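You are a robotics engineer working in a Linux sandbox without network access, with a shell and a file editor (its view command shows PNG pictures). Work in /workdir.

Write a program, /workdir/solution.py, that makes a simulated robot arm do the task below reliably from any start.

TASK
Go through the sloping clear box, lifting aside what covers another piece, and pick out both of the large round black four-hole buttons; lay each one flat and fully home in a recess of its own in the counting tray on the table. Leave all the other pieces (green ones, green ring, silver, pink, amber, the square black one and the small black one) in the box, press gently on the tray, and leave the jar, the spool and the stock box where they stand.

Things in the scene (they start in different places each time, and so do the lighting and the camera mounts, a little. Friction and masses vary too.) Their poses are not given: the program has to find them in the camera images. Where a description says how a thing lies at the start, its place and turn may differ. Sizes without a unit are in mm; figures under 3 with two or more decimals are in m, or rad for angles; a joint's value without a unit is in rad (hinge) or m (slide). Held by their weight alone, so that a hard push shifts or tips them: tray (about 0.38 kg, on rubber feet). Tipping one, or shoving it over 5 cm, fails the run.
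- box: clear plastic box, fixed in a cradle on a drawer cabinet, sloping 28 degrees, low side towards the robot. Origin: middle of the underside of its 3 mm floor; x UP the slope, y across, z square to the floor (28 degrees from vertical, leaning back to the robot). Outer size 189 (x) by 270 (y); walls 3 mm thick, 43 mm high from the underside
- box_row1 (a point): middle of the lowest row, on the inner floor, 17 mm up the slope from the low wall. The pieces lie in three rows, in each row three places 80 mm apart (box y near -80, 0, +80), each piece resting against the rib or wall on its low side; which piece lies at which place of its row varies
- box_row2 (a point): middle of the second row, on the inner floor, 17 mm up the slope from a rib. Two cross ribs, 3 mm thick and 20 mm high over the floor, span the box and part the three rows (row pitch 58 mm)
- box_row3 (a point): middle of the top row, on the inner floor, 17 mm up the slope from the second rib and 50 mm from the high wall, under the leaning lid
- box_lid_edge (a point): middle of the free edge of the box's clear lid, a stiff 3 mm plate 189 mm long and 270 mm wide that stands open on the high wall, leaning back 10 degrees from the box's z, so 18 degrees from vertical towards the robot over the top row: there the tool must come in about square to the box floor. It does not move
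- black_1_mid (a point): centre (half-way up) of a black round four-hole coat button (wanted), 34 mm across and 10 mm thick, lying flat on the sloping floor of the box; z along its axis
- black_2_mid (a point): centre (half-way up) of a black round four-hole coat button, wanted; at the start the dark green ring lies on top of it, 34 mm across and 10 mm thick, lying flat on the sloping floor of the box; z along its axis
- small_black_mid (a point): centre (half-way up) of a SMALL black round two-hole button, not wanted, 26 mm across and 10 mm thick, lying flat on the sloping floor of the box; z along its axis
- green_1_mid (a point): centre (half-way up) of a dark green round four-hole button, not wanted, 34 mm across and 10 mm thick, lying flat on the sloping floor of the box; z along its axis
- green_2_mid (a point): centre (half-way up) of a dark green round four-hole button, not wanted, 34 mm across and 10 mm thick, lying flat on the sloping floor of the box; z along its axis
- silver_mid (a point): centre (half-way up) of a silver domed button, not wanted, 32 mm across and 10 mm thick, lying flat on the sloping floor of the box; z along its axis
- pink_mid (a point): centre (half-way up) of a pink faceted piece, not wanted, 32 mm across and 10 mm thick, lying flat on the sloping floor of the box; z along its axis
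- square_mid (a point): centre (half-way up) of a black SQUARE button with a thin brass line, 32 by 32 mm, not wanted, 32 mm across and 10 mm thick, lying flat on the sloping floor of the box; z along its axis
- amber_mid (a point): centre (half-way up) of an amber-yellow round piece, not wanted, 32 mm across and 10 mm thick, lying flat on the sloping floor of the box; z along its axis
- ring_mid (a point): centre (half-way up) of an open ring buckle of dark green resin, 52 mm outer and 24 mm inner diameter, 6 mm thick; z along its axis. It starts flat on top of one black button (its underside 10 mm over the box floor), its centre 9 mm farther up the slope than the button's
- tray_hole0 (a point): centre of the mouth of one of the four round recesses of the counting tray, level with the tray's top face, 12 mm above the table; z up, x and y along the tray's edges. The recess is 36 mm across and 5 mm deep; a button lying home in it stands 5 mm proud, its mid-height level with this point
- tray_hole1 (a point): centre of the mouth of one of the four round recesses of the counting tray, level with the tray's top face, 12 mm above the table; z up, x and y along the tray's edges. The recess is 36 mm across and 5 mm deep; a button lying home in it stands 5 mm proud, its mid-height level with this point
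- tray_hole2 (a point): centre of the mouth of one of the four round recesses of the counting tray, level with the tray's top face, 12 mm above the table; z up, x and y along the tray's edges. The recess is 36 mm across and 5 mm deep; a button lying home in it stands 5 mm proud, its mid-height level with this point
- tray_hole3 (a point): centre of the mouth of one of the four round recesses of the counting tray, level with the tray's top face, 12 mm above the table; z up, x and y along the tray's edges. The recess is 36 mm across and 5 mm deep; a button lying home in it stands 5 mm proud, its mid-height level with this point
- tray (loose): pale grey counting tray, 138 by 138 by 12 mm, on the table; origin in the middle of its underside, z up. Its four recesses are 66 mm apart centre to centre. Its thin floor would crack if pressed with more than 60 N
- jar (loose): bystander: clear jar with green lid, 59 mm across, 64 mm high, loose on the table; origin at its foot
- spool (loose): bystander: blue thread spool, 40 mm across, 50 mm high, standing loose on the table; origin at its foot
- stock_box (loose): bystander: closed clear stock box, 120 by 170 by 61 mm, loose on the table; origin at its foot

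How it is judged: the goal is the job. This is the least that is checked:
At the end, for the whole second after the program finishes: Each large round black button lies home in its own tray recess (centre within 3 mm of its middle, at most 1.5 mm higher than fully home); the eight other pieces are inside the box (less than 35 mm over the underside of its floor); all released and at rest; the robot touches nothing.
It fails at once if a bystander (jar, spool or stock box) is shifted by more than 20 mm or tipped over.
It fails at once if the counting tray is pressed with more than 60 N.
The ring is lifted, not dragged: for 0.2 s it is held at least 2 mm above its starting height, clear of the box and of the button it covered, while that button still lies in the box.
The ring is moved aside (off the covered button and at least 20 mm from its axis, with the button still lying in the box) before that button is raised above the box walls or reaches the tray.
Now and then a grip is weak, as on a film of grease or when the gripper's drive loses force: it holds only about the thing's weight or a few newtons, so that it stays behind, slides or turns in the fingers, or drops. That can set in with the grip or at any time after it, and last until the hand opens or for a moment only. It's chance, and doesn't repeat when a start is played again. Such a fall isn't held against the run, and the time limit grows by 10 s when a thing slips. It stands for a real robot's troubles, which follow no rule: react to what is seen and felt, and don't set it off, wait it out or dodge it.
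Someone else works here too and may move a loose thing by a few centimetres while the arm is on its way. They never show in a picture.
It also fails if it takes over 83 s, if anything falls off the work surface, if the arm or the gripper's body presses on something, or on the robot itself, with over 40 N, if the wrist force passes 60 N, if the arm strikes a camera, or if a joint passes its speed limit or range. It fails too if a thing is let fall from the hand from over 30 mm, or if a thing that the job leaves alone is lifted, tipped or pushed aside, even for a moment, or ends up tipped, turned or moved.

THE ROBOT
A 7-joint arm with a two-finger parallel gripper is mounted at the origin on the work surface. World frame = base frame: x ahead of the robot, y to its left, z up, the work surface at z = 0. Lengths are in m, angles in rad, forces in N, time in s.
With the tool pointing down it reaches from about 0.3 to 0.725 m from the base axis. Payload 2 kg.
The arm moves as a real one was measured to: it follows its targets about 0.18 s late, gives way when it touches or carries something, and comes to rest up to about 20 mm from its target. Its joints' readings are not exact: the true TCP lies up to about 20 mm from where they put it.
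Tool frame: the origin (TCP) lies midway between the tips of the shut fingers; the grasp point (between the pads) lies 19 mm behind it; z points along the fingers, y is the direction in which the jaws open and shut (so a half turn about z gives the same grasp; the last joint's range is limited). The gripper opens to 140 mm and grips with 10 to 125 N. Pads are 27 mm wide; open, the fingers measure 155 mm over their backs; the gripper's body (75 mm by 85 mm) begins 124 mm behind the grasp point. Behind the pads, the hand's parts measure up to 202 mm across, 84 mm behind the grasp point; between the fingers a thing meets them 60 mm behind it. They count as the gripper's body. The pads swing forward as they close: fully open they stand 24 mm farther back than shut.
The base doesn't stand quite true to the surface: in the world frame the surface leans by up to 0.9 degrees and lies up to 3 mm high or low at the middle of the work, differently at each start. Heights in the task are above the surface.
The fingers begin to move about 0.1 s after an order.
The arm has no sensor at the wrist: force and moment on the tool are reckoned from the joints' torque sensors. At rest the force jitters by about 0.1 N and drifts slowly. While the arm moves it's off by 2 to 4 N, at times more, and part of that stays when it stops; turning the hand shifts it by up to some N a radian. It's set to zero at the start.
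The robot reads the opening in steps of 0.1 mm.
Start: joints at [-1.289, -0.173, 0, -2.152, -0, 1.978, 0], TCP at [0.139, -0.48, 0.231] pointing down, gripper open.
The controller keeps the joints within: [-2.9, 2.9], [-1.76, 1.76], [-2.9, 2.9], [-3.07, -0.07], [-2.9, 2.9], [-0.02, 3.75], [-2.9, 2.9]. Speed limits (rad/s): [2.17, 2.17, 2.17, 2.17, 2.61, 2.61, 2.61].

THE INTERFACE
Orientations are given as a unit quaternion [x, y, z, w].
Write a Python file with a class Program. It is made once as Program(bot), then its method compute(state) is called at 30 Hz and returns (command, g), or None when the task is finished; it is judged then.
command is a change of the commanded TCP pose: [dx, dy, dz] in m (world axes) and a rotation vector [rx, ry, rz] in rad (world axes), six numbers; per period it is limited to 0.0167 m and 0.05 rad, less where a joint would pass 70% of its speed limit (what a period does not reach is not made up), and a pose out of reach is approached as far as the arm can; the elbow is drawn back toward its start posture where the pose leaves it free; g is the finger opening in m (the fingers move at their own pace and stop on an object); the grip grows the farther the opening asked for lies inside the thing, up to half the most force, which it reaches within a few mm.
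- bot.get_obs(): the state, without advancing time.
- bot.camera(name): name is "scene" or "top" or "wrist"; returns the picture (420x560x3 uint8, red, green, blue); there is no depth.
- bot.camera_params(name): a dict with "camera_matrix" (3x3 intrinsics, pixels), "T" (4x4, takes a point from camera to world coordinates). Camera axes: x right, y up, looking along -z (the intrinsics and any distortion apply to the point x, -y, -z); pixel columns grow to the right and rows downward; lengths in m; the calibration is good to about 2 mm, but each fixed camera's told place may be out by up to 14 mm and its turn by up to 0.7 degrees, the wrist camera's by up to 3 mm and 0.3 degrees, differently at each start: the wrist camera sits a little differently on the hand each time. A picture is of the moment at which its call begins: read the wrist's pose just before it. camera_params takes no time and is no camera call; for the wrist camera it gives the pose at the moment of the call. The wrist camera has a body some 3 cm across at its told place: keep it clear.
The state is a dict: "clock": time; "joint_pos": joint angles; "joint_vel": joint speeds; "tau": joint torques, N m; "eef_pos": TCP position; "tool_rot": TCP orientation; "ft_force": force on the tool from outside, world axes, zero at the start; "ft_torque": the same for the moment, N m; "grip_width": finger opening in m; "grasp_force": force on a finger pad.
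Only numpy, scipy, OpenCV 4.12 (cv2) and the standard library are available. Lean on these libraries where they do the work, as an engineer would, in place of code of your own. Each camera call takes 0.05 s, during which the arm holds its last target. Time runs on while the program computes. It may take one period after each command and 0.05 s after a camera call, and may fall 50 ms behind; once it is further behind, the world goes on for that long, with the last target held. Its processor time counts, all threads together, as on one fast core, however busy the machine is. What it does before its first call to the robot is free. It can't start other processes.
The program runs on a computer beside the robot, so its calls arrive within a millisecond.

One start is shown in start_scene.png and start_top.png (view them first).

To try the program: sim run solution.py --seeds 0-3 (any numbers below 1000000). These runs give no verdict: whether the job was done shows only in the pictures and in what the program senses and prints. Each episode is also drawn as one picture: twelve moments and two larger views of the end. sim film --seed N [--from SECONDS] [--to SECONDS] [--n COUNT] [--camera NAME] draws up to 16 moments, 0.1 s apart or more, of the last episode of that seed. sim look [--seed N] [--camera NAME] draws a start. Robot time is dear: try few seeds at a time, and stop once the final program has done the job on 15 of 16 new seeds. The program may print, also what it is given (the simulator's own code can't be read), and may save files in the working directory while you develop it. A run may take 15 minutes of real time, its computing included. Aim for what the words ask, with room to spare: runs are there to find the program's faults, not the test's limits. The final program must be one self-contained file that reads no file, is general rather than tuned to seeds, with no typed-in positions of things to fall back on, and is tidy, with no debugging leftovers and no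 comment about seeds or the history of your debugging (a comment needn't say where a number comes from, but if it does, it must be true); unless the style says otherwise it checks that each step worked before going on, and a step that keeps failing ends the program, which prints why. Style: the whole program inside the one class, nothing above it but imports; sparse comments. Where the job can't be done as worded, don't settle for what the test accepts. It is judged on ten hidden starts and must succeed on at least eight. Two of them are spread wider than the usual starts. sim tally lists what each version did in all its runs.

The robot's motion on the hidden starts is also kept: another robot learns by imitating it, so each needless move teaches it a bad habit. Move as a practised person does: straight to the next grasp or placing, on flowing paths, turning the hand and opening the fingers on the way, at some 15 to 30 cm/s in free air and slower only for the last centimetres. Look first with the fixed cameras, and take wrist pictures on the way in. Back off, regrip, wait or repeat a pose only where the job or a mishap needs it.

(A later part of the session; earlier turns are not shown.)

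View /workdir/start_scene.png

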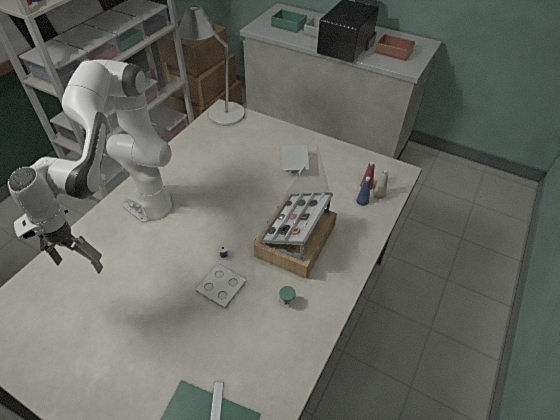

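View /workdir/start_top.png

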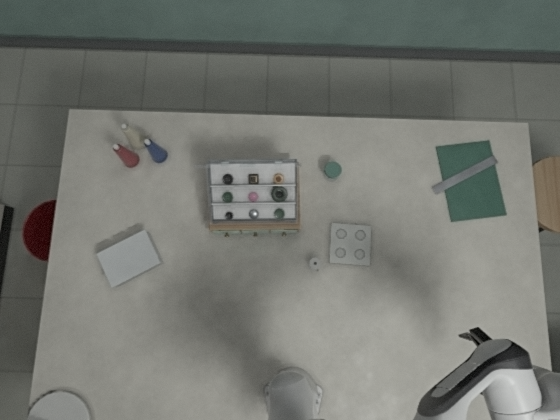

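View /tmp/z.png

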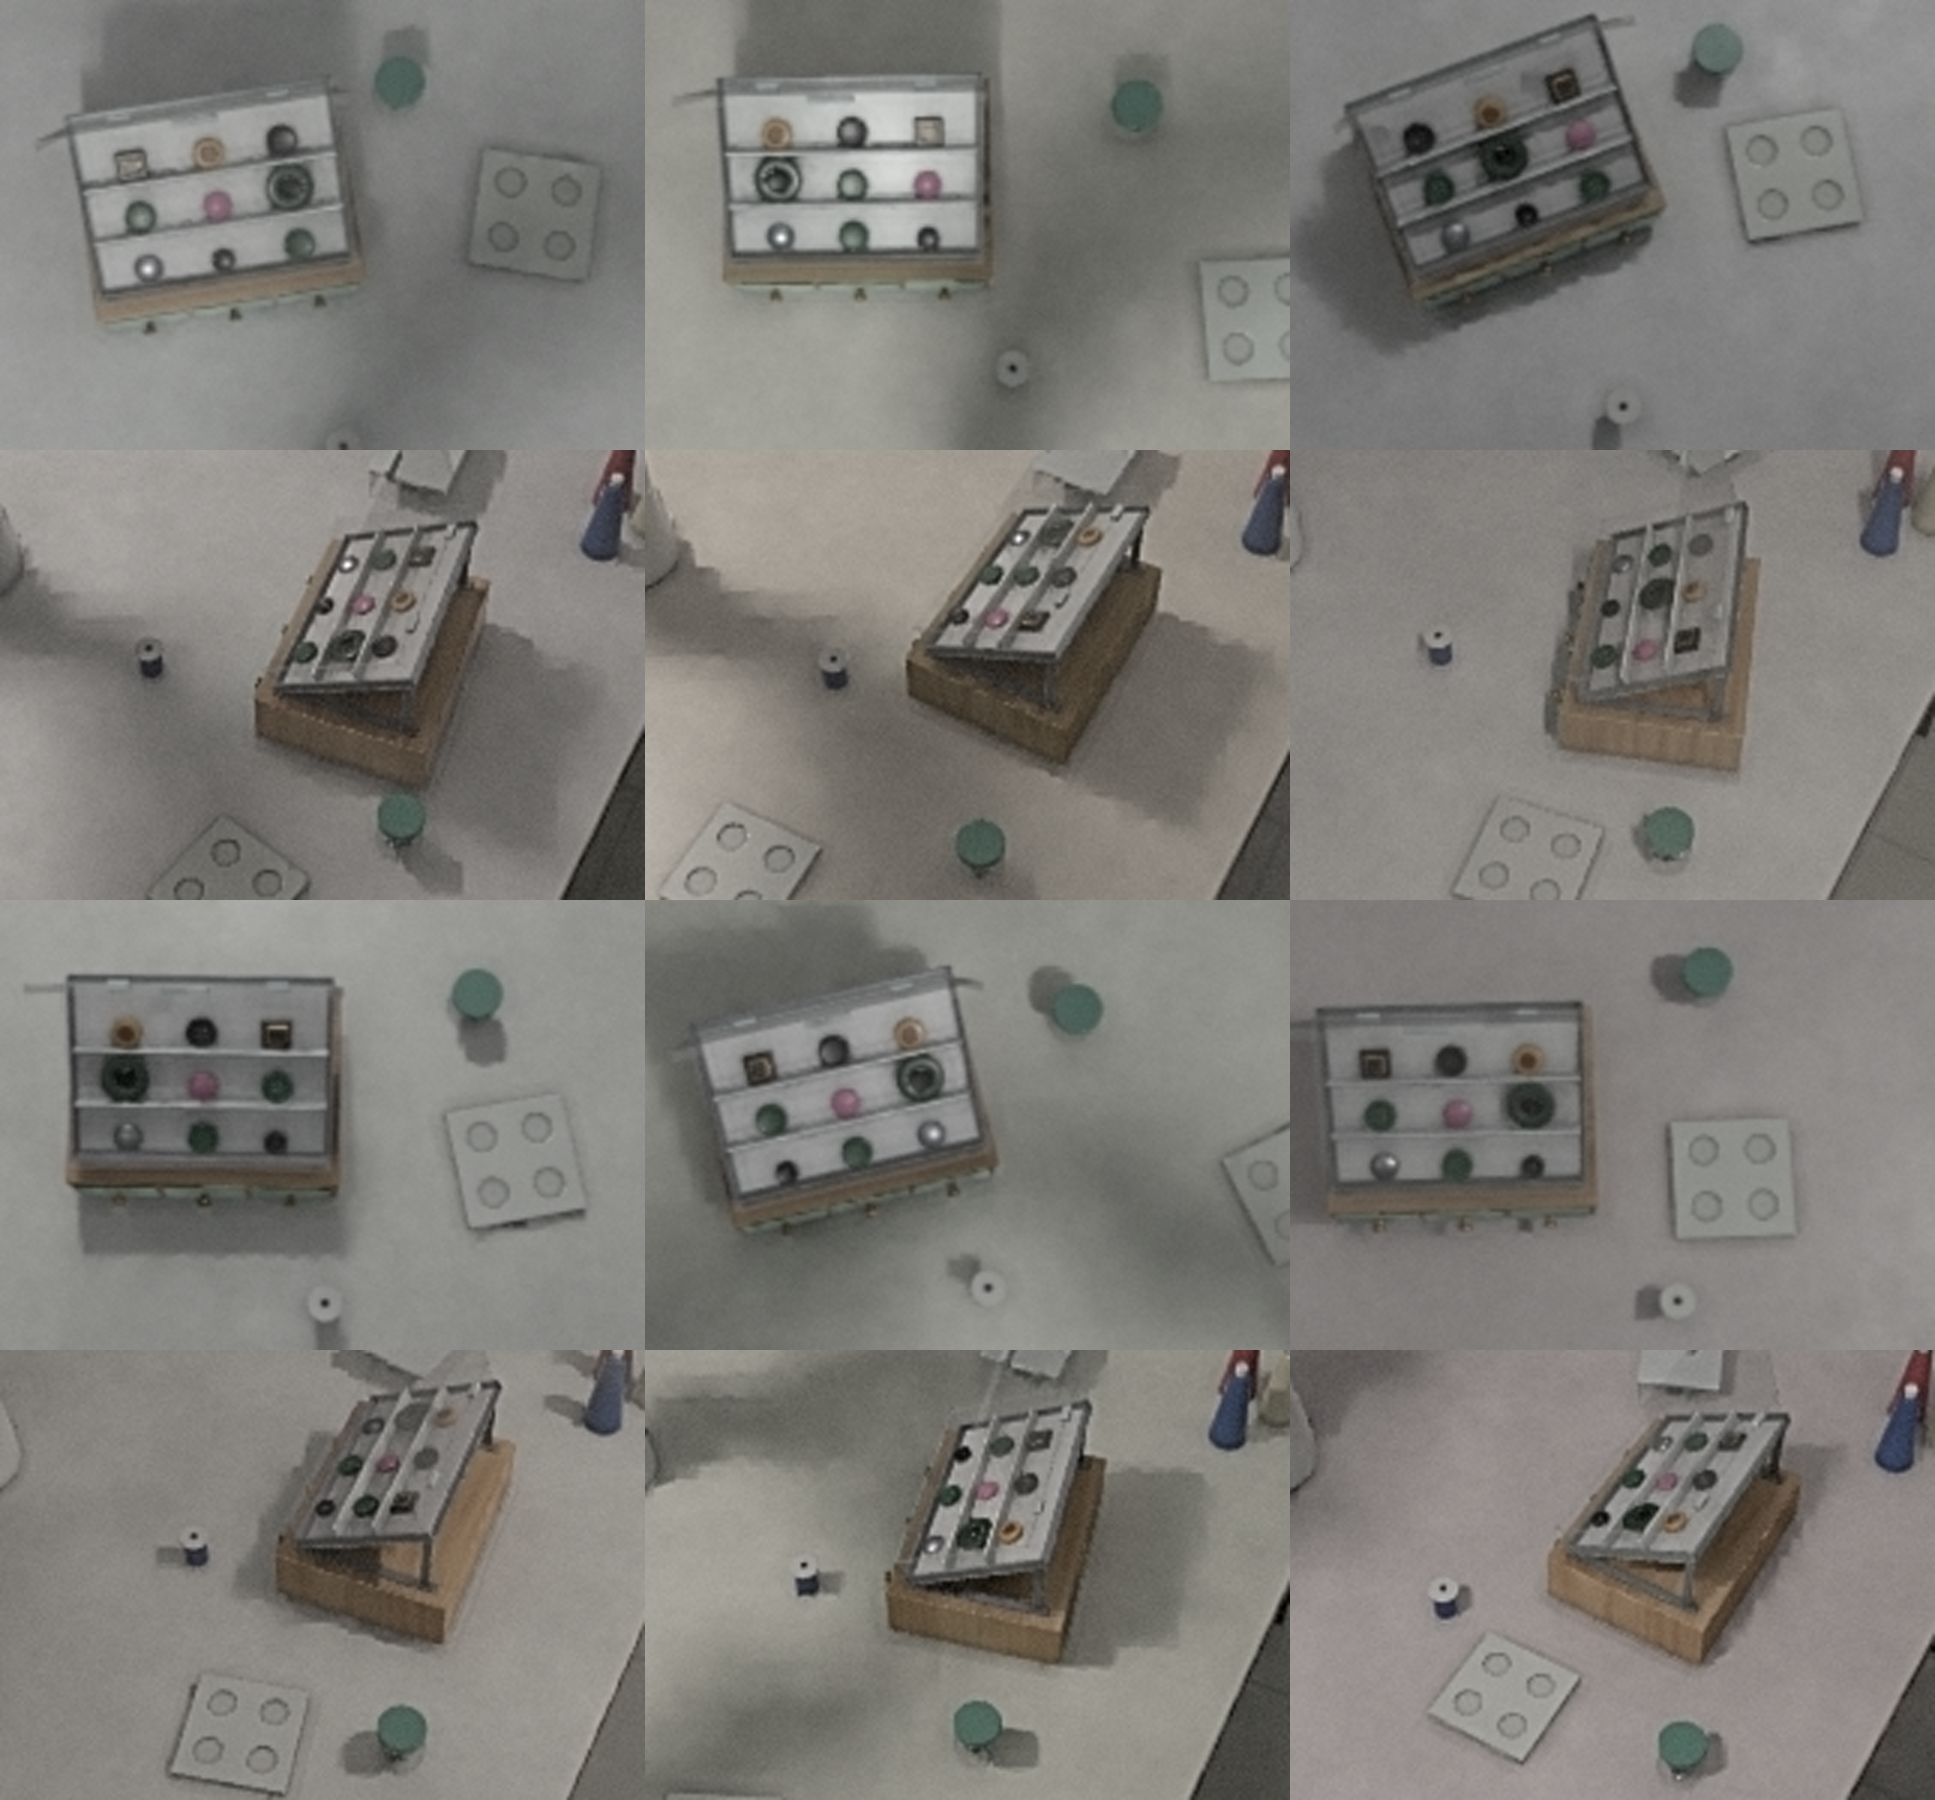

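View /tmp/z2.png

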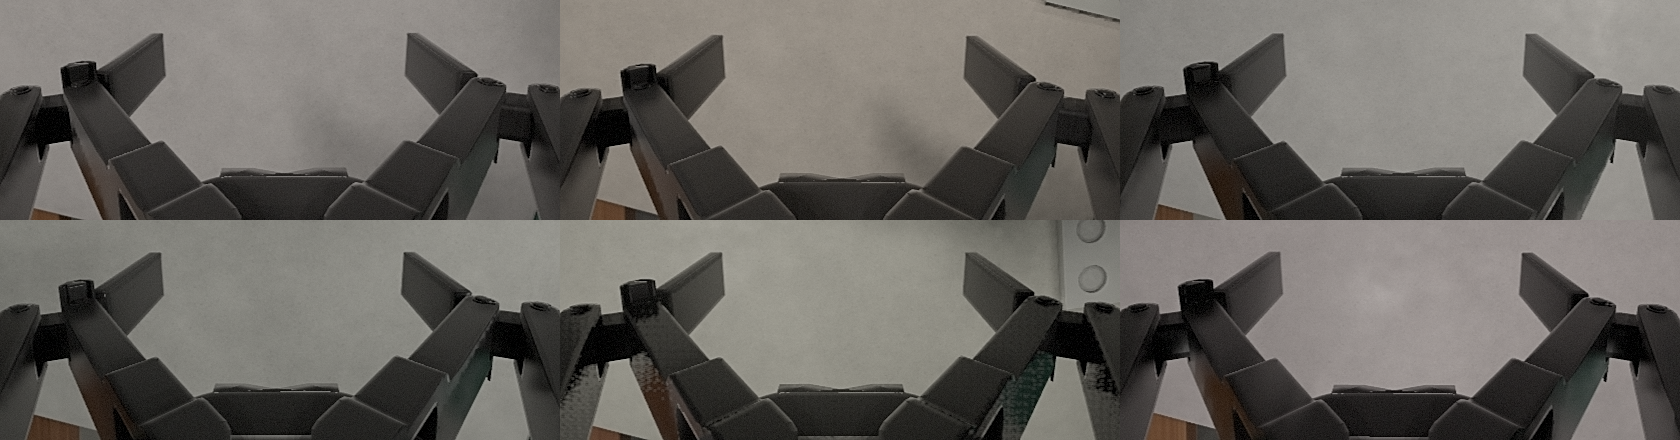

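```bash
cd /workdir; cat > dev/coarse.py <<'E'
import numpy as np, cv2
from scipy.spatial.transform import Rotation as Rot
from scipy.ndimage import map_coordinates
ROWS=(-0.0745,-0.0165,0.0415)
def project(v,P):
    q=(np.asarray(P)-v['T'][:3,3])@v['T'][:3,:3]*[1,-1,-1]
    q=q@v['K'].T
    return q[...,:2]/q[...,2:]
def ray(v,uv):
    uv=np.asarray(uv,float)
    d=np.concatenate([uv,np.ones(uv.shape[:-1]+(1,))],-1)@np.linalg.inv(v['K']).T*[1,-1,-1]@v['T'][:3,:3].T
    return d/np.linalg.norm(d,axis=-1,keepdims=True)
def sample(img,uv): return map_coordinates(img,[uv[...,1],uv[...,0]],order=1,mode='nearest')
def slope(yaw): return Rot.from_euler('ZY',[yaw,-np.radians(28)]).as_matrix()
def pinks(v):
    im=cv2.GaussianBlur(v['img'],(0,0),1).astype(np.float32)+5
    r,g,b=np.moveaxis(im/np.median(im[::8,::8],axis=(0,1))*np.median(im[::8,::8]),-1,0)
    m=(r>1.2*g)&(b>1.04*g)&(r>b)&(r>60)
    n,_,st,c=cv2.connectedComponentsWithStats(m.astype(np.uint8))
    return [c[i] for i in range(1,n) if 8<st[i,4]<250]
def find_box(top,side):
    maps=[]
    for v in (top,side):
        g=v['img'].min(2).astype(np.float32)
        bg=cv2.morphologyEx(g,cv2.MORPH_CLOSE,np.ones((19,19)))
        maps.append(cv2.GaussianBlur(1-g/(bg+1),(0,0),2))
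    on=np.array([[x,y,.011] for x in ROWS for y in (-.08,0,.08)])
    off=np.array([[x,y,.005] for x in ROWS for y in (-.04,.04)])
    best=(-9,)
    for a in pinks(top):
        for b in pinks(side):
            da,db=ray(top,a),ray(side,b);oa,ob=top['T'][:3,3],side['T'][:3,3]
            t=np.linalg.lstsq(np.c_[da,-db],ob-oa,rcond=None)[0]
            ends=oa+t[0]*da,ob+t[1]*db
            if np.linalg.norm(ends[0]-ends[1])>.06 or not .02<ends[0][2]<.35: continue
            yaws=np.arctan2(ends[0][1],ends[0][0])+np.radians(np.arange(-60,60,1.))
            Rs=Rot.from_euler('ZY',np.c_[yaws,np.full(len(yaws),-np.radians(28))]).as_matrix()
            for slot in on[3:6]:
                sc=0
                for v,m,e in zip((top,side),maps,ends):
                    f=lambda P:sample(m,project(v,e+(P-slot)@Rs.transpose(0,2,1))).mean(1)
                    sc=sc+f(on)-f(off)
                k=sc.argmax()
                if sc[k]>best[0]: best=(sc[k],yaws[k],(ends[0]+ends[1])/2-Rs[k]@slot,np.linalg.norm(ends[0]-ends[1]))
    return best
def flat(v,F,xs,ys,res):
    A=np.array([[res,0,xs[0]],[0,res,ys[0]],[0,0,0],[0,0,1]])
    H=v['K']@np.diag([1,-1,-1])@(np.linalg.inv(v['T'])@F@A)[:3]
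    return cv2.warpPerspective(v['img'],H,(int((xs[1]-xs[0])/res),int((ys[1]-ys[0])/res)),flags=cv2.INTER_LINEAR|cv2.WARP_INVERSE_MAP,borderMode=cv2.BORDER_REPLICATE)
def find_tray(v,xs=(.15,.85),ys=(-.6,.6),res=.002,z=.011):
    F=np.eye(4);F[2,3]=z
    g=cv2.cvtColor(flat(v,F,xs,ys,res),cv2.COLOR_RGB2GRAY).astype(np.float32)
    n=14;r=np.hypot(*np.mgrid[-n:n+1,-n:n+1])*res
    tpl=-np.exp(-((r-.0175)/.003)**2).astype(np.float32)
    m=cv2.matchTemplate(cv2.copyMakeBorder(g,n,n,n,n,cv2.BORDER_REPLICATE),tpl,cv2.TM_CCOEFF_NORMED)
    best=(-9,)
    for yaw in np.radians(np.arange(0,90,3)):
        s=0
        for k in range(4):
            a=yaw+np.pi/4+k*np.pi/2;d=np.rint(.0467/res*np.array([np.sin(a),np.cos(a)])).astype(int)
            s=s+np.roll(m,-d,(0,1))
        _,hi,_,p=cv2.minMaxLoc(s)
        if hi>best[0]: best=(hi/1,yaw,np.array([xs[0]+p[0]*res,ys[0]+p[1]*res,.012]))
    return best
def view(p,img): return dict(K=p['camera_matrix'],T=p['T'],img=img)
if __name__=='__main__':
    import pickle,time
    np.set_printoptions(precision=3,suppress=True,linewidth=160)
    C=[]
    for i in range(24):
        d=pickle.load(open(f'dev/d0/{i}.pkl','rb'));t,s=view(*d['top']),view(*d['scene'])
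        t0=time.time();b=find_box(t,s);t1=time.time();tr=find_tray(t);t2=time.time();ts=find_tray(s)
        print(i,len(pinks(t)),len(pinks(s)),'%.2f %.0f'%(b[0],np.degrees(b[1])),b[2],'%.3f | %.2f %.0f'%(b[3],tr[0],np.degrees(tr[1])),tr[2],'%.2f %.0f'%(ts[0],np.degrees(ts[1])),ts[2]-tr[2],'%.2f %.2f'%(t1-t0,t2-t1), (tr[2]-b[2])@Rot.from_euler('z',b[1]).as_matrix())
        im=t['img'][...,::-1].copy()
        for p in project(t,np.array([[x,y,.011] for x in ROWS for y in (-.08,0,.08)])@slope(b[1]).T+b[2]): cv2.circle(im,tuple(np.rint(p).astype(int)),1,(0,0,255),-1)
        cv2.circle(im,tuple(np.rint(project(t,tr[2])).astype(int)),2,(0,0,255),-1)
        C.append(im[100:330,130:450])
    cv2.imwrite('/tmp/z.png',np.vstack([np.hstack(C[i:i+6]) for i in range(0,24,6)]))
E
python3 dev/coarse.py
```

View /tmp/z.png

```text
Traceback (most recent call last):
  File "/workdir/dev/coarse.py", line 73, in <module>
    print(i,len(pinks(t)),len(pinks(s)),'%.2f %.0f'%(b[0],np.degrees(b[1])),b[2],'%.3f | %.2f %.0f'%(b[3],tr[0],np.degrees(tr[1])),tr[2],'%.2f %.0f'%(ts[0],np.degrees(ts[1])),ts[2]-tr[2],'%.2f %.2f'%(t1-t0,t2-t1), (tr[2]-b[2])@Rot.from_euler('z',b[1]).as_matrix())
                                                                     ~^^^
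IndexError: tuple index out of range
```

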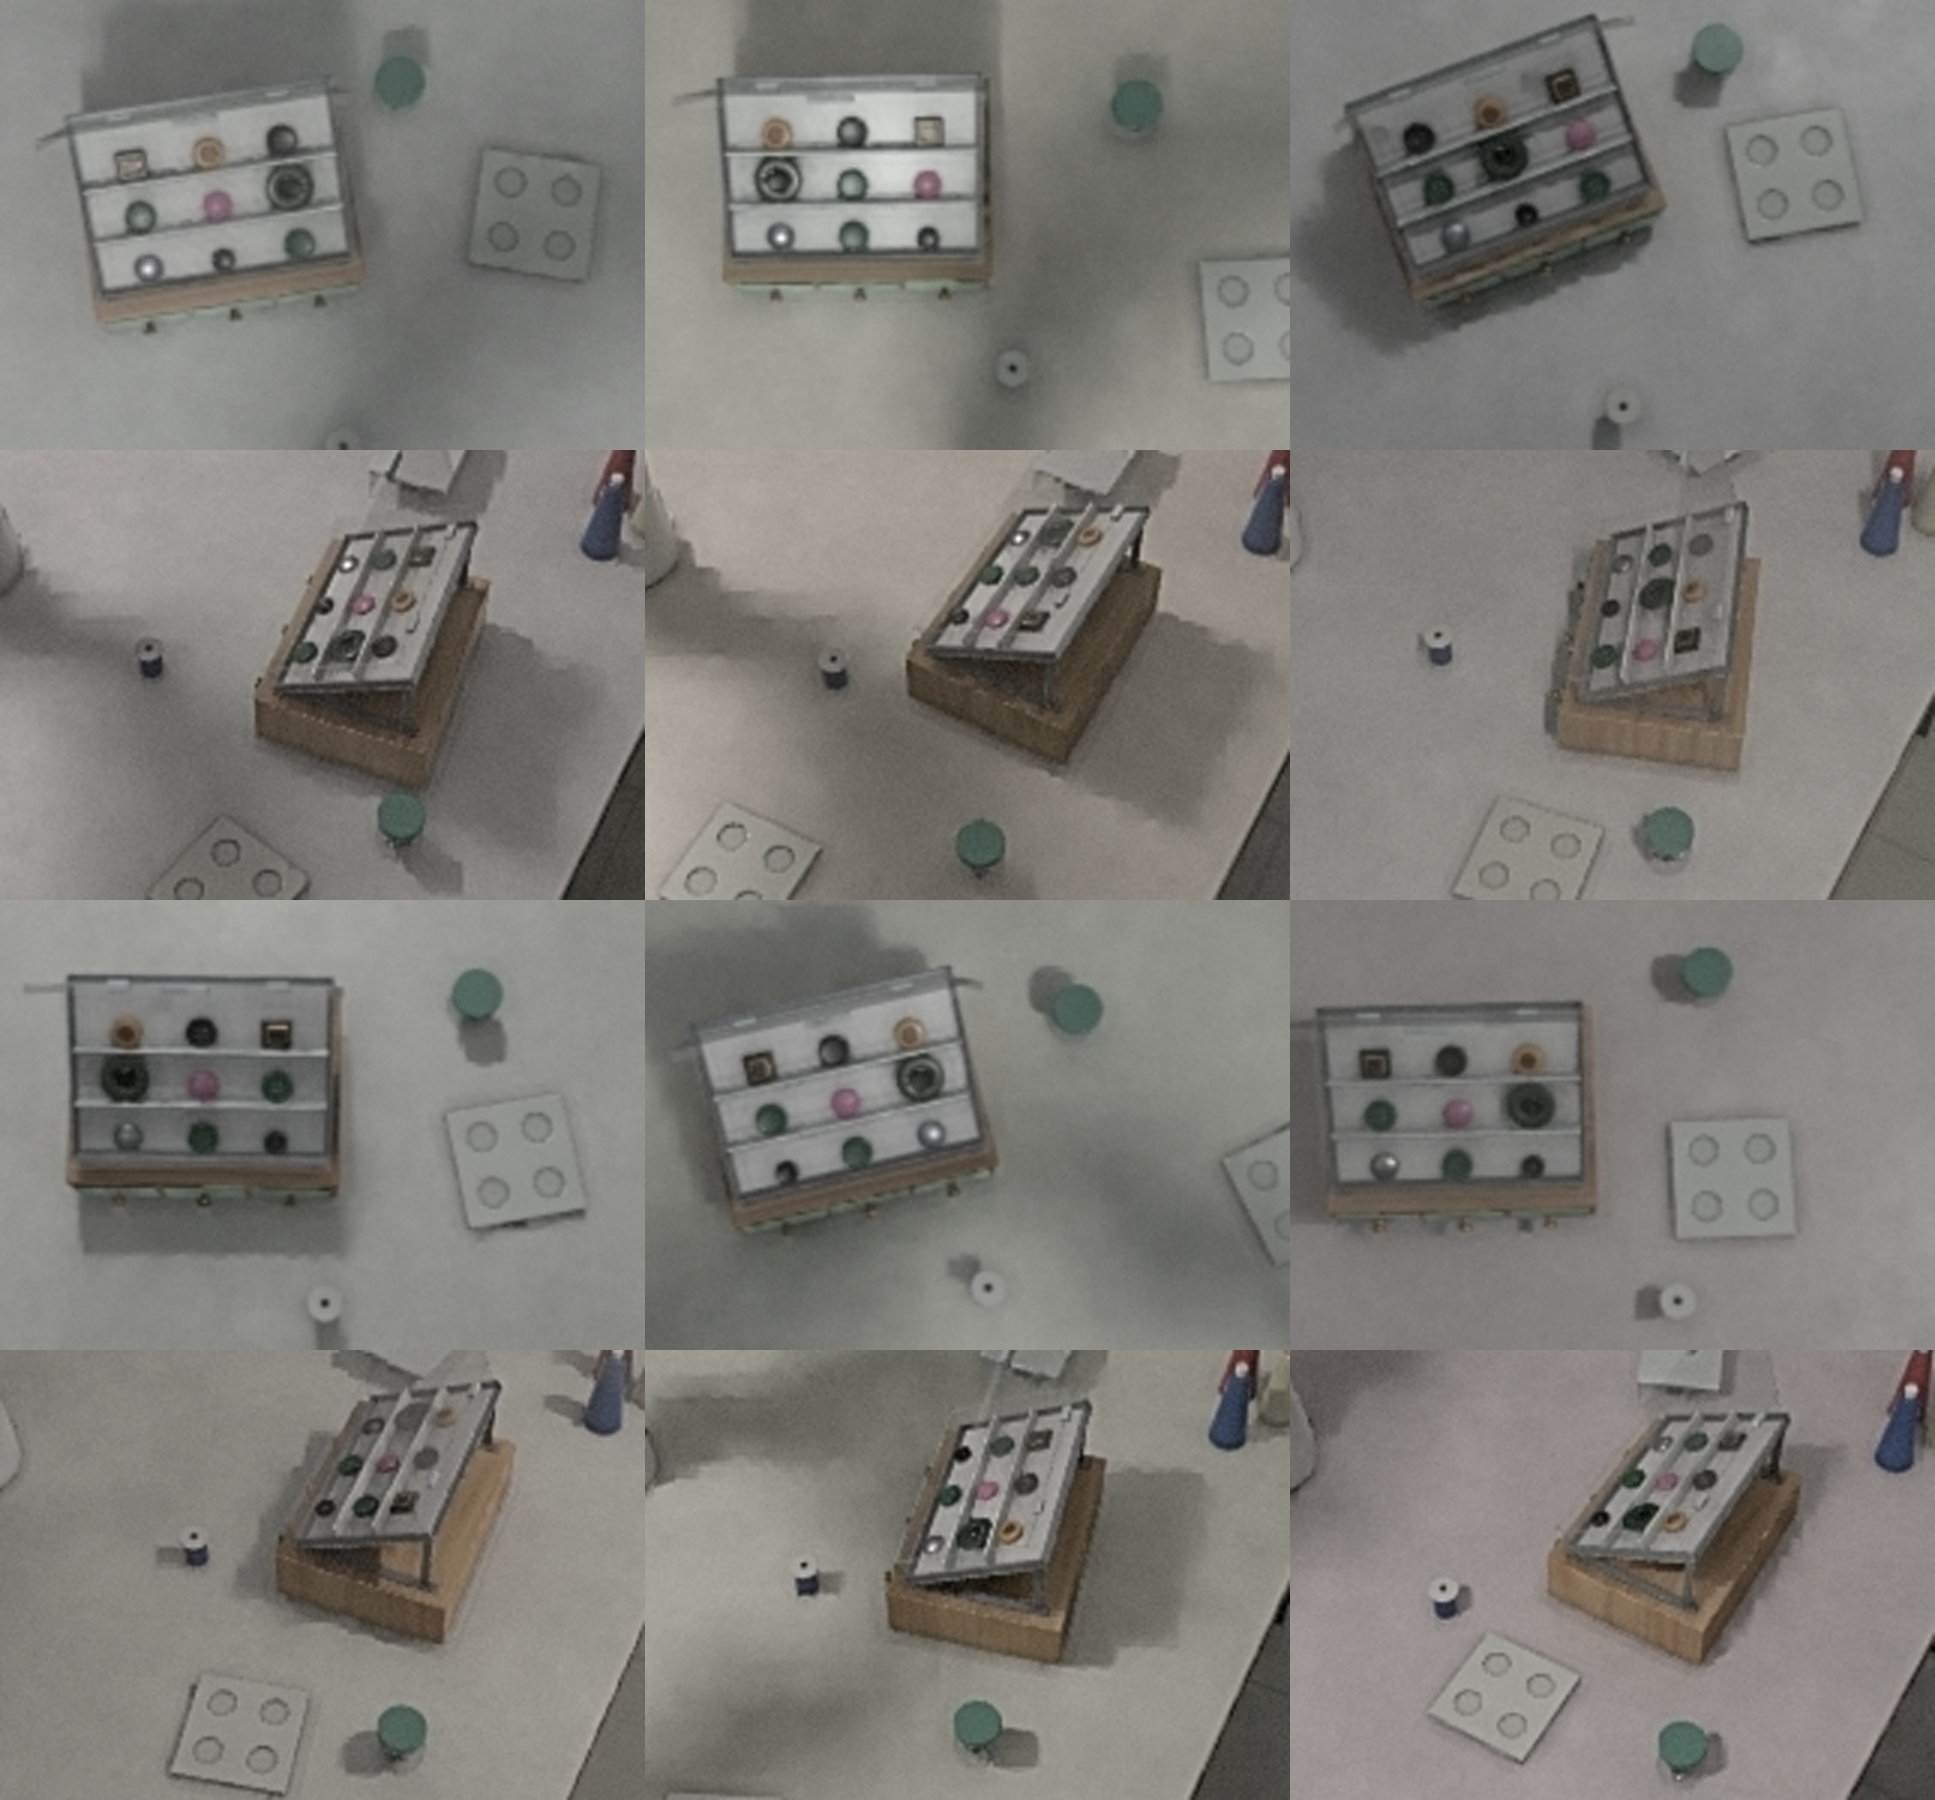

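```bash
cd /workdir; python3 - <<'E'
import re
s=open('dev/coarse.py').read()
a=s.index('def pinks');b=s.index('def find_box')
s=s[:a]+'''def pinks(v):
    lab=cv2.cvtColor(v['img'],cv2.COLOR_RGB2LAB).astype(np.float32)
    m=lab[...,1]-lab[...,2]*.7
    m=cv2.GaussianBlur(m,(0,0),2.5)-cv2.blur(m,(25,25))
    y,x=np.nonzero((m==cv2.dilate(m,np.ones((15,15))))&(m>2))
    k=np.argsort(-m[y,x])[:5]
    v['dbg']=m[y,x][k]
    return np.c_[x,y][k]
'''+s[b:]
s=s.replace("len(pinks(t)),len(pinks(s))","t['dbg'][:2].round(),s['dbg'][:3].round()")
open('dev/coarse.py','w').write(s)
E
python3 dev/coarse.py
```

View /tmp/z.png

```text
0 [12.  8.] [8. 8. 6.] 0.83 -0 [0.609 0.109 0.176] 0.007 | 2.75 12 [ 0.522 -0.174  0.012] 2.94 12 [-0.022  0.014  0.   ] 0.24 0.03 [-0.086 -0.283 -0.164]
1 [11.  8.] [9. 8. 8.] 0.22 48 [0.759 0.579 0.104] 0.043 | 2.73 72 [ 0.538 -0.394  0.012] 2.50 72 [0.004 0.006 0.   ] 0.07 0.04 [-0.872 -0.485 -0.092]
2 [10.  6.] [9. 8. 7.] 0.88 2 [0.594 0.112 0.17 ] 0.006 | 2.51 69 [ 0.54  -0.222  0.012] 2.37 69 [-0.016  0.014  0.   ] 0.08 0.04 [-0.067 -0.332 -0.158]
3 [11.  8.] [7. 7. 6.] 0.76 2 [0.616 0.13  0.159] 0.001 | 2.37 72 [ 0.564 -0.248  0.012] 2.57 72 [-0.004  0.002  0.   ] 0.07 0.04 [-0.063 -0.376 -0.147]
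4 [12.  9.] [8. 8. 6.] 0.86 25 [0.596 0.186 0.116] 0.000 | 2.81 84 [ 0.47  -0.16   0.012] 2.89 84 [ 0.016 -0.02   0.   ] 0.07 0.03 [-0.261 -0.26  -0.104]
5 [11.  7.] [9. 7. 7.] 0.25 94 [0.833 0.613 0.1  ] 0.005 | 2.42 69 [ 0.386 -0.3    0.012] 2.50 69 [ 0.002 -0.016  0.   ] 0.06 0.03 [-0.88   0.508 -0.088]
Traceback (most recent call last):
  File "/workdir/dev/coarse.py", line 75, in <module>
    print(i,t['dbg'][:2].round(),s['dbg'][:3].round(),'%.2f %.0f'%(b[0],np.degrees(b[1])),b[2],'%.3f | %.2f %.0f'%(b[3],tr[0],np.degrees(tr[1])),tr[2],'%.2f %.0f'%(ts[0],np.degrees(ts[1])),ts[2]-tr[2],'%.2f %.2f'%(t1-t0,t2-t1), (tr[2]-b[2])@Rot.from_euler('z',b[1]).as_matrix())
                                                                                   ~^^^
IndexError: tuple index out of range
```

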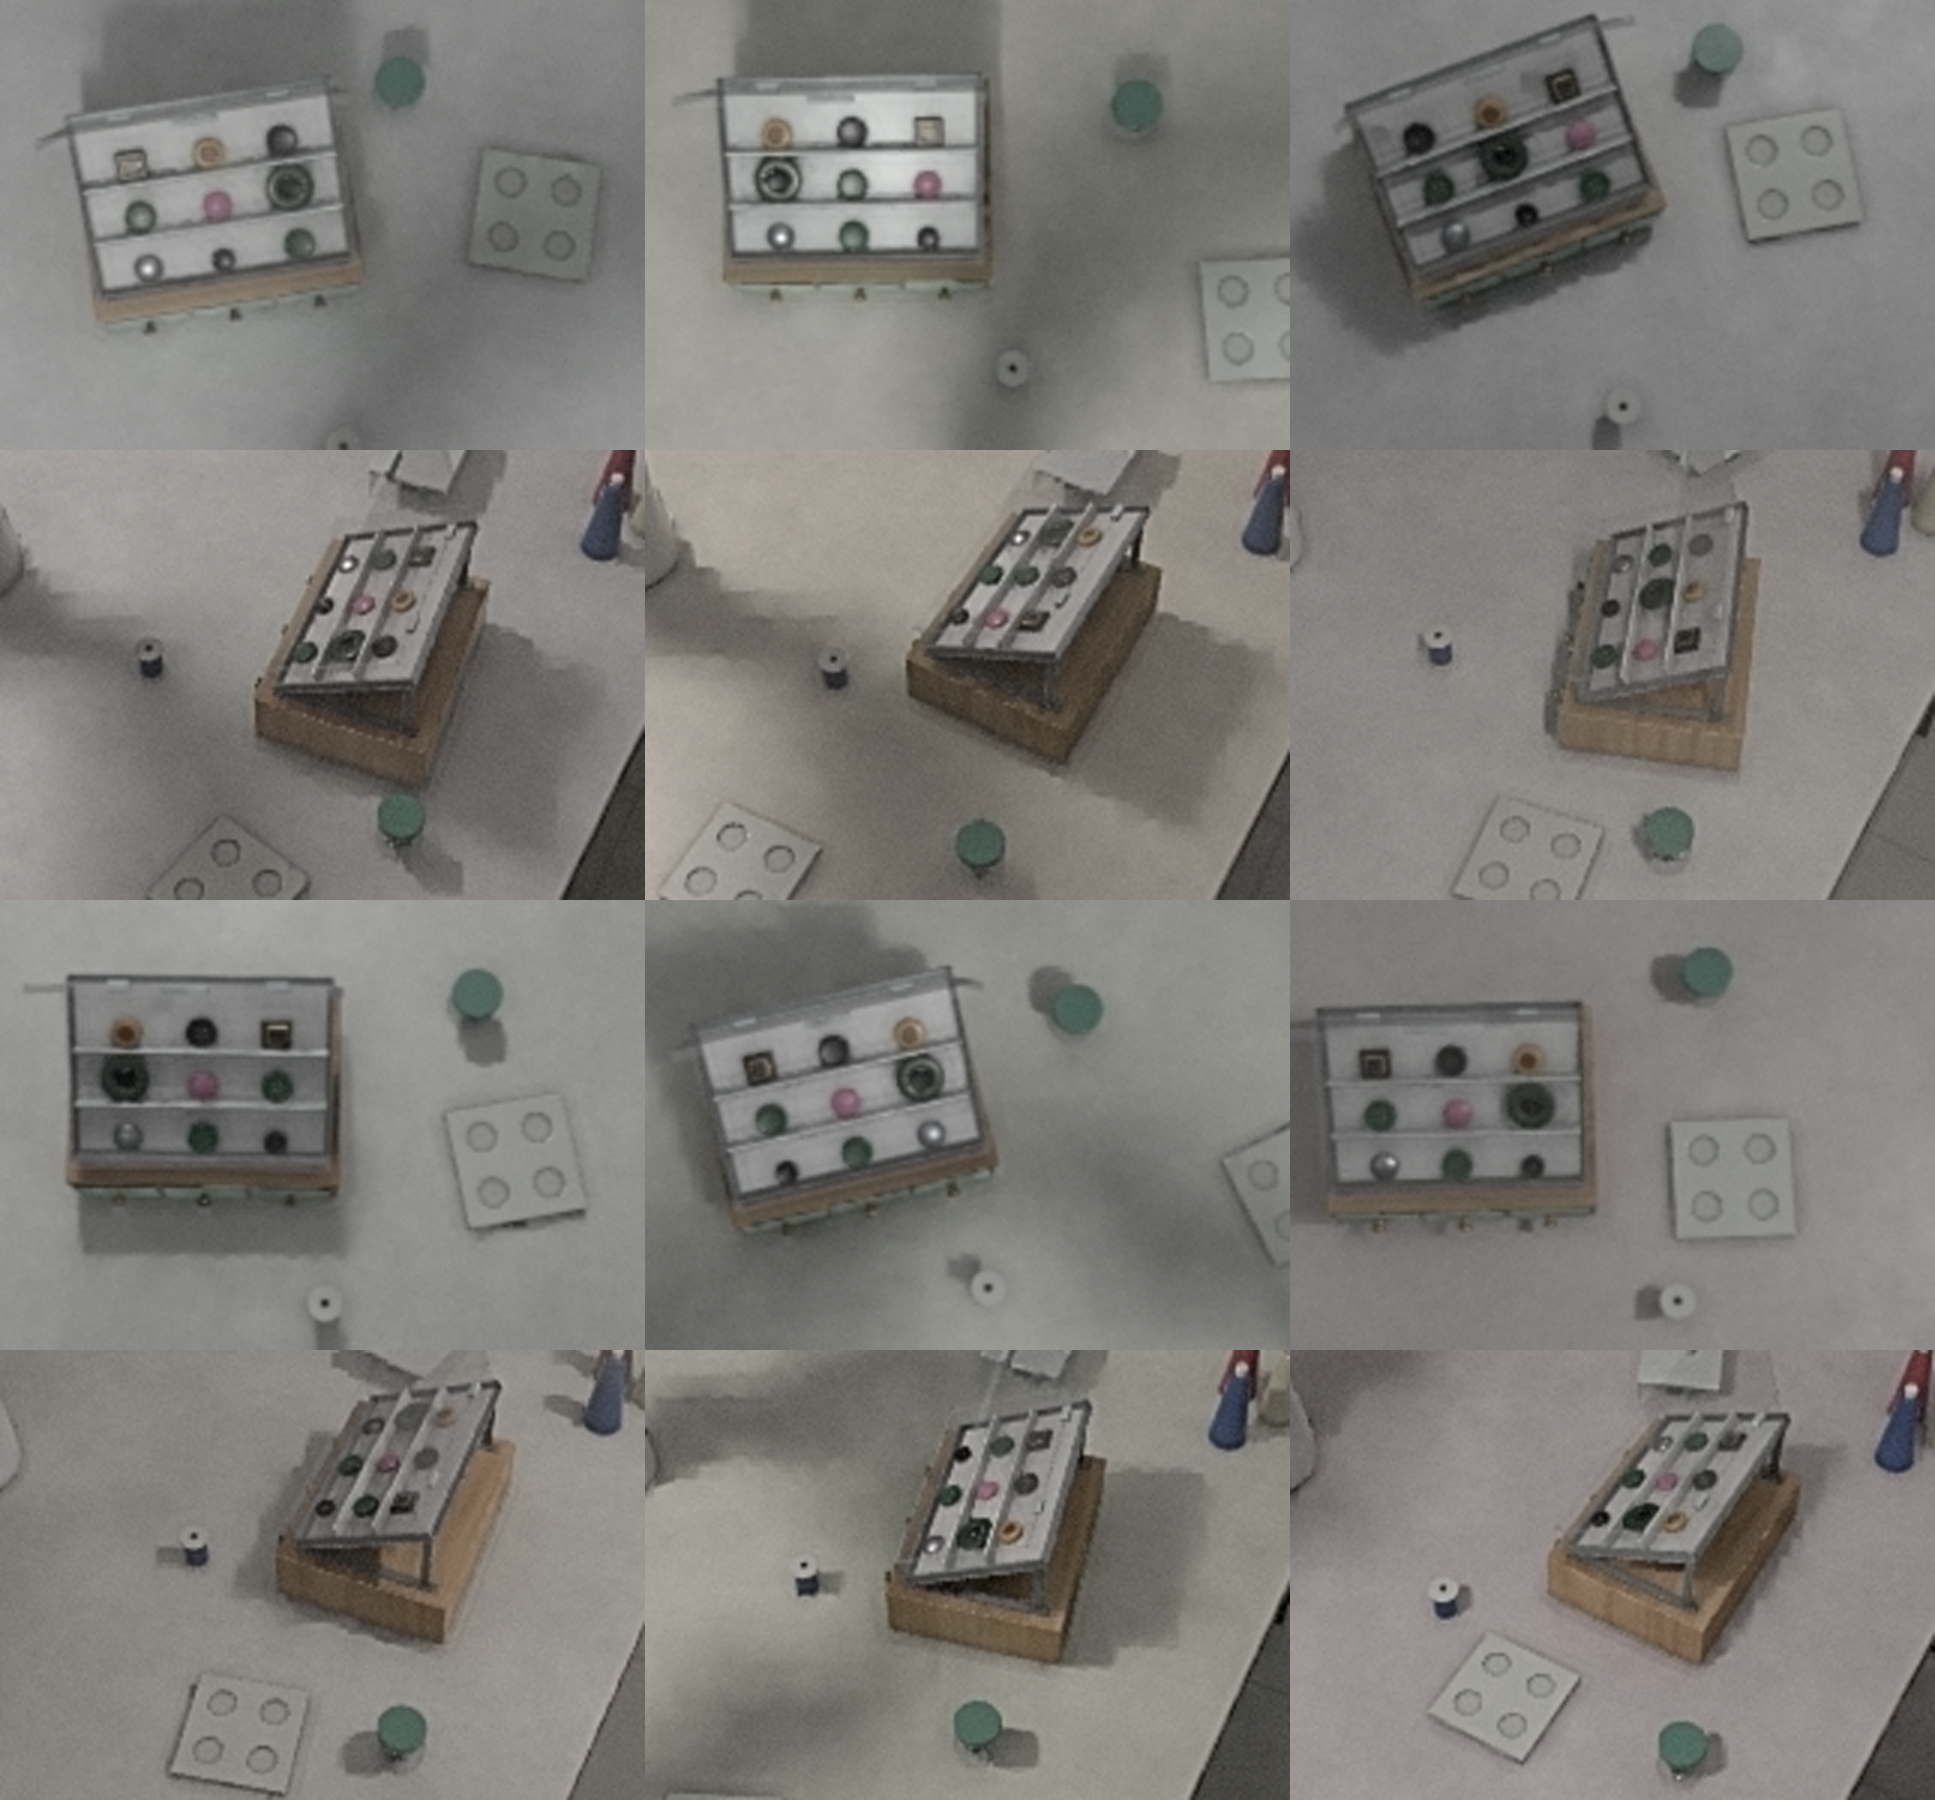

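```bash
cd /workdir; python3 - <<'E'
s=open('dev/coarse.py').read()
s=s.replace("def pinks(v):","def pinks(v,n):").replace("[:5]","[:n]").replace("pinks(top)","pinks(top,3)").replace("pinks(side)","pinks(side,40)")
s=s.replace("""    m=lab[...,1]-lab[...,2]*.7
    m=cv2.GaussianBlur(m,(0,0),2.5)-cv2.blur(m,(25,25))
""","""    a,b=cv2.split(cv2.GaussianBlur(lab[...,1:]-128,(0,0),2))
    m=a-.5*np.abs(b)
    m=m-np.maximum(cv2.blur(m,(25,25)),0)
""").replace("m>2","m>1")
open('dev/coarse.py','w').write(s)
E
python3 dev/coarse.py
```

```text
0 [12. 10.] [8. 8. 7.] 0.83 -0 [0.609 0.109 0.176] 0.007 | 2.75 12 [ 0.522 -0.174  0.012] 2.94 12 [-0.022  0.014  0.   ] 0.22 0.03 [-0.086 -0.283 -0.164]
1 [10. 10.] [10.  9.  8.] 0.69 14 [0.577 0.099 0.144] 0.000 | 2.73 72 [ 0.538 -0.394  0.012] 2.50 72 [0.004 0.006 0.   ] 0.07 0.03 [-0.154 -0.47  -0.132]
2 [9. 7.] [9. 9. 9.] 0.88 2 [0.594 0.112 0.17 ] 0.006 | 2.51 69 [ 0.54  -0.222  0.012] 2.37 69 [-0.016  0.014  0.   ] 0.08 0.03 [-0.067 -0.332 -0.158]
3 [10. 10.] [9. 9. 7.] 0.76 2 [0.616 0.13  0.159] 0.001 | 2.37 72 [ 0.564 -0.248  0.012] 2.57 72 [-0.004  0.002  0.   ] 0.08 0.03 [-0.063 -0.376 -0.147]
4 [12. 11.] [9. 8. 8.] 0.87 24 [0.598 0.185 0.119] 0.002 | 2.81 84 [ 0.47  -0.16   0.012] 2.89 84 [ 0.016 -0.02   0.   ] 0.08 0.03 [-0.257 -0.263 -0.107]
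5 [10.  8.] [10.  9.  8.] 0.85 6 [0.613 0.15  0.143] 0.014 | 2.42 69 [ 0.386 -0.3    0.012] 2.50 69 [ 0.002 -0.016  0.   ] 0.08 0.03 [-0.276 -0.421 -0.131]
6 [9. 9.] [8. 7. 7.] 0.74 6 [0.605 0.158 0.163] 0.006 | 2.62 18 [ 0.576 -0.202  0.012] 2.77 18 [-0.012  0.012  0.   ] 0.08 0.03 [-0.065 -0.355 -0.151]
7 [10.  9.] [8. 7. 7.] 0.64 11 [0.602 0.113 0.154] 0.004 | 2.62 81 [ 0.602 -0.258  0.012] 2.68 81 [0.004 0.01  0.   ] 0.08 0.03 [-0.068 -0.365 -0.142]
8 [11. 10.] [10. 10.  7.] 0.81 22 [0.603 0.165 0.122] 0.009 | 2.58 84 [ 0.554 -0.25   0.012] 2.24 84 [ 0.022 -0.004  0.   ] 0.09 0.03 [-0.2   -0.367 -0.11 ]
9 [12. 10.] [10. 10. 10.] 0.83 20 [0.629 0.114 0.168] 0.010 | 2.69 21 [ 0.422 -0.322  0.012] 2.56 21 [-0.02  0.01  0.  ] 0.08 0.03 [-0.345 -0.338 -0.156]
10 [9. 8.] [8. 7. 7.] 0.76 3 [0.634 0.112 0.157] 0.018 | 2.42 18 [ 0.508 -0.366  0.012] 2.74 18 [0.012 0.008 0.   ] 0.08 0.03 [-0.15  -0.471 -0.145]
11 [12. 11.] [11.  7.  6.] 0.83 0 [0.561 0.131 0.131] 0.007 | 2.36 72 [ 0.36  -0.352  0.012] 2.41 72 [ 0.002 -0.012  0.   ] 0.09 0.03 [-0.204 -0.481 -0.119]
12 [11. 10.] [13.  8.  7.] 0.87 4 [0.59  0.177 0.116] 0.004 | 2.67 69 [ 0.464 -0.218  0.012] 2.25 69 [ 0.014 -0.018  0.   ] 0.08 0.03 [-0.154 -0.385 -0.104]
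13 [9. 5.] [9. 9. 8.] 0.81 7 [0.632 0.165 0.145] 0.016 | 2.72 66 [ 0.398 -0.268  0.012] 2.41 66 [-0.01  -0.008  0.   ] 0.08 0.03 [-0.286 -0.4   -0.133]
14 [9. 7.] [9. 9. 9.] 0.75 23 [0.615 0.132 0.154] 0.001 | 2.81 12 [ 0.626 -0.208  0.012] 2.57 12 [-0.008  0.008  0.   ] 0.08 0.03 [-0.121 -0.318 -0.142]
15 [9. 7.] [12.  9.  8.] 0.74 1 [0.614 0.162 0.139] 0.001 | 2.79 81 [ 0.498 -0.172  0.012] 2.63 81 [ 0.004 -0.004  0.   ] 0.09 0.03 [-0.124 -0.332 -0.127]
16 [11. 10.] [13. 10.  8.] 0.81 9 [0.605 0.122 0.147] 0.024 | 3.07 18 [ 0.466 -0.286  0.012] 2.53 18 [0.016 0.028 0.   ] 0.09 0.03 [-0.2   -0.381 -0.135]
17 [9. 6.] [10.  9.  9.] 0.80 11 [0.614 0.117 0.125] 0.009 | 2.66 6 [ 0.388 -0.276  0.012] 2.52 6 [ 0.026 -0.014  0.   ] 0.08 0.03 [-0.294 -0.345 -0.113]
18 [11. 10.] [9. 8. 7.] 0.73 0 [0.604 0.156 0.141] 0.012 | 2.50 6 [ 0.458 -0.312  0.012] 2.61 6 [ 0.012 -0.004  0.   ] 0.08 0.03 [-0.147 -0.468 -0.129]
19 [9. 7.] [11.  9.  8.] 0.81 2 [0.59  0.166 0.163] 0.026 | 2.74 3 [ 0.538 -0.134  0.012] 2.72 3 [-0.03 -0.01  0.  ] 0.09 0.03 [-0.061 -0.298 -0.151]
20 [11. 10.] [12. 10.  9.] 0.82 14 [0.592 0.124 0.138] 0.014 | 2.39 24 [ 0.492 -0.426  0.012] 2.40 24 [0.008 0.014 0.   ] 0.09 0.03 [-0.234 -0.508 -0.126]
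21 [9. 7.] [11.  9.  8.] 0.70 3 [0.628 0.147 0.161] 0.013 | 2.60 69 [ 0.542 -0.276  0.012] 2.56 69 [-0.014  0.     0.   ] 0.08 0.03 [-0.106 -0.418 -0.149]
22 [10.  9.] [9. 8. 7.] 0.68 16 [0.587 0.101 0.16 ] 0.001 | 2.73 18 [ 0.48  -0.316  0.012] 2.80 18 [-0.008  0.014  0.   ] 0.08 0.03 [-0.221 -0.369 -0.148]
23 [10.  9.] [11.  9.  8.] 0.68 2 [0.614 0.128 0.166] 0.008 | 2.85 75 [ 0.466 -0.194  0.012] 2.60 75 [0.   0.02 0.  ] 0.08 0.03 [-0.16  -0.316 -0.154]
```

```bash
cd /workdir; mkdir -p dev/d1; sed '/^if __name__/,$d' dev/coarse.py > dev/ex.py; cat >> dev/ex.py <<'E'
import pickle
class Program:
    def __init__(s,bot):
        s.bot=bot;s.gen=s.run();s.g=.14;s.log=[];s.pics=[]
    def compute(s,st):
        s.st=st
        try: c=next(s.gen)
        except StopIteration:
            pickle.dump((s.log,s.pics,s.box,s.tray),open('/workdir/dev/d1/%d.pkl'%(s.box[2][0]*1e4),'wb'));return None
        s.log.append((st,s.p.copy(),s.R.as_quat(),s.g))
        return c,s.g
    def pic(s,name='wrist',tag=''):
        st=s.bot.get_obs();p=s.bot.camera_params(name);v=view(p,s.bot.camera(name));v['st']=st;v['tag']=tag;v['name']=name;s.pics.append(v);return v
    def go(s,p,R,T,every=0):
        p0,R0=s.p,s.R;rv=(R*R0.inv()).as_rotvec();n=int(T*30)
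        for i in range(1,n+1):
            u=i/n;u=u*u*(3-2*u)
            pn=p0+(p-p0)*u;Rn=Rot.from_rotvec(rv*u)*R0
            c=np.r_[pn-s.p,(Rn*s.R.inv()).as_rotvec()];s.p,s.R=pn,Rn
            if every and i%every==0: s.pic(tag='move')
            yield c
    def wait(s,T):
        for i in range(int(T*30)): yield np.zeros(6)
    def run(s):
        s.p=s.st['eef_pos'].copy();s.R=Rot.from_quat(s.st['tool_rot'])
        t,sc=s.pic('top'),s.pic('scene');s.pic()
        s.tray=find_tray(t);d=s.tray[2]-find_tray(sc)[2]
        sc=dict(sc,T=sc['T'].copy());sc['T'][:3,3]+=d
        s.box=find_box(t,sc);print(s.box,s.tray)
        B=slope(s.box[1]);o=s.box[2];RB=Rot.from_matrix(B@np.diag([1,-1,-1]))
        s.g=.054
        yield from s.go(o+B@[-.03,-.25,.16],RB,2.5)
        yield from s.go(o+B@[0,0,.14],RB,1.6,12)
        yield from s.wait(1);s.pic(tag='hi')
        yield from s.go(o+B@[.03,0,.075],RB,1)
        yield from s.wait(1);s.pic(tag='lo');s.pic('top');s.pic('scene')
        for d in ([.002,0,0],[.002,0,0],[-.004,0,0],[0,.002,0],[0,.002,0],[0,-.004,0]):
            yield from s.go(s.p+d,RB,.1);yield from s.wait(.7)
        s.g=.034;yield from s.go(o+B@[-.01,-.08,.08],RB,1);yield from s.wait(.7);s.pic(tag='lo2')
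        yield from s.go(o+B@[-.06,-.28,.1],RB,1.2)
        RT=Rot.from_euler('z',0)*Rot.from_euler('x',np.pi)
        yield from s.go(s.tray[2]+[0,0,.13],RT,1.6,12);yield from s.wait(.7);s.pic(tag='t1')
        yield from s.go(s.tray[2]+[0,-.03,.045],RT,1);yield from s.wait(1);s.pic(tag='t2')
        for d in ([.001,0,0],)*4+([0,.001,0],)*4:
            yield from s.go(s.p+d,RT,.1);yield from s.wait(.4)
        s.g=0;yield from s.wait(1);s.pic(tag='shut')
E
sim run dev/ex.py --seeds 3-4; ls dev/d1
```

```text
seed 3: ran (26.44 s, 0.09 s of it while the program computed)
  peaks (forces smoothed over 0.04 s; joint_speed as a share of its limit): {'wrist_N': 1.39, 'joint_speed': 0.33}; upsets: ['tray was moved 25 mm at 15.4 s']
  printed:
    (np.float32(0.6911739), np.float64(0.23878237903172972), array([0.57468013, 0.09676652, 0.14269018]), np.float64(0.006433112623811809)) (2.7274417877197266, np.float64(1.2566370614359172), array([ 0.538, -0.394,  0.012]))
seed 4: ran (26.46 s, 0.11 s of it while the program computed)
  peaks (forces smoothed over 0.04 s; joint_speed as a share of its limit): {'wrist_N': 1.38, 'joint_speed': 0.3}
  printed:
    (np.float32(0.7600717), np.float64(0.02988233853036379), array([0.61762726, 0.13023186, 0.15474897]), np.float64(0.0006633487714895543)) (2.365403890609741, np.float64(1.2566370614359172), array([ 0.564, -0.248,  0.012]))
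seed 3 drawn, picture: /workdir/pics/film_26_3.png
seed 4 drawn, picture: /workdir/pics/film_26_4.png
2 run
5746.pkl
6176.pkl
```

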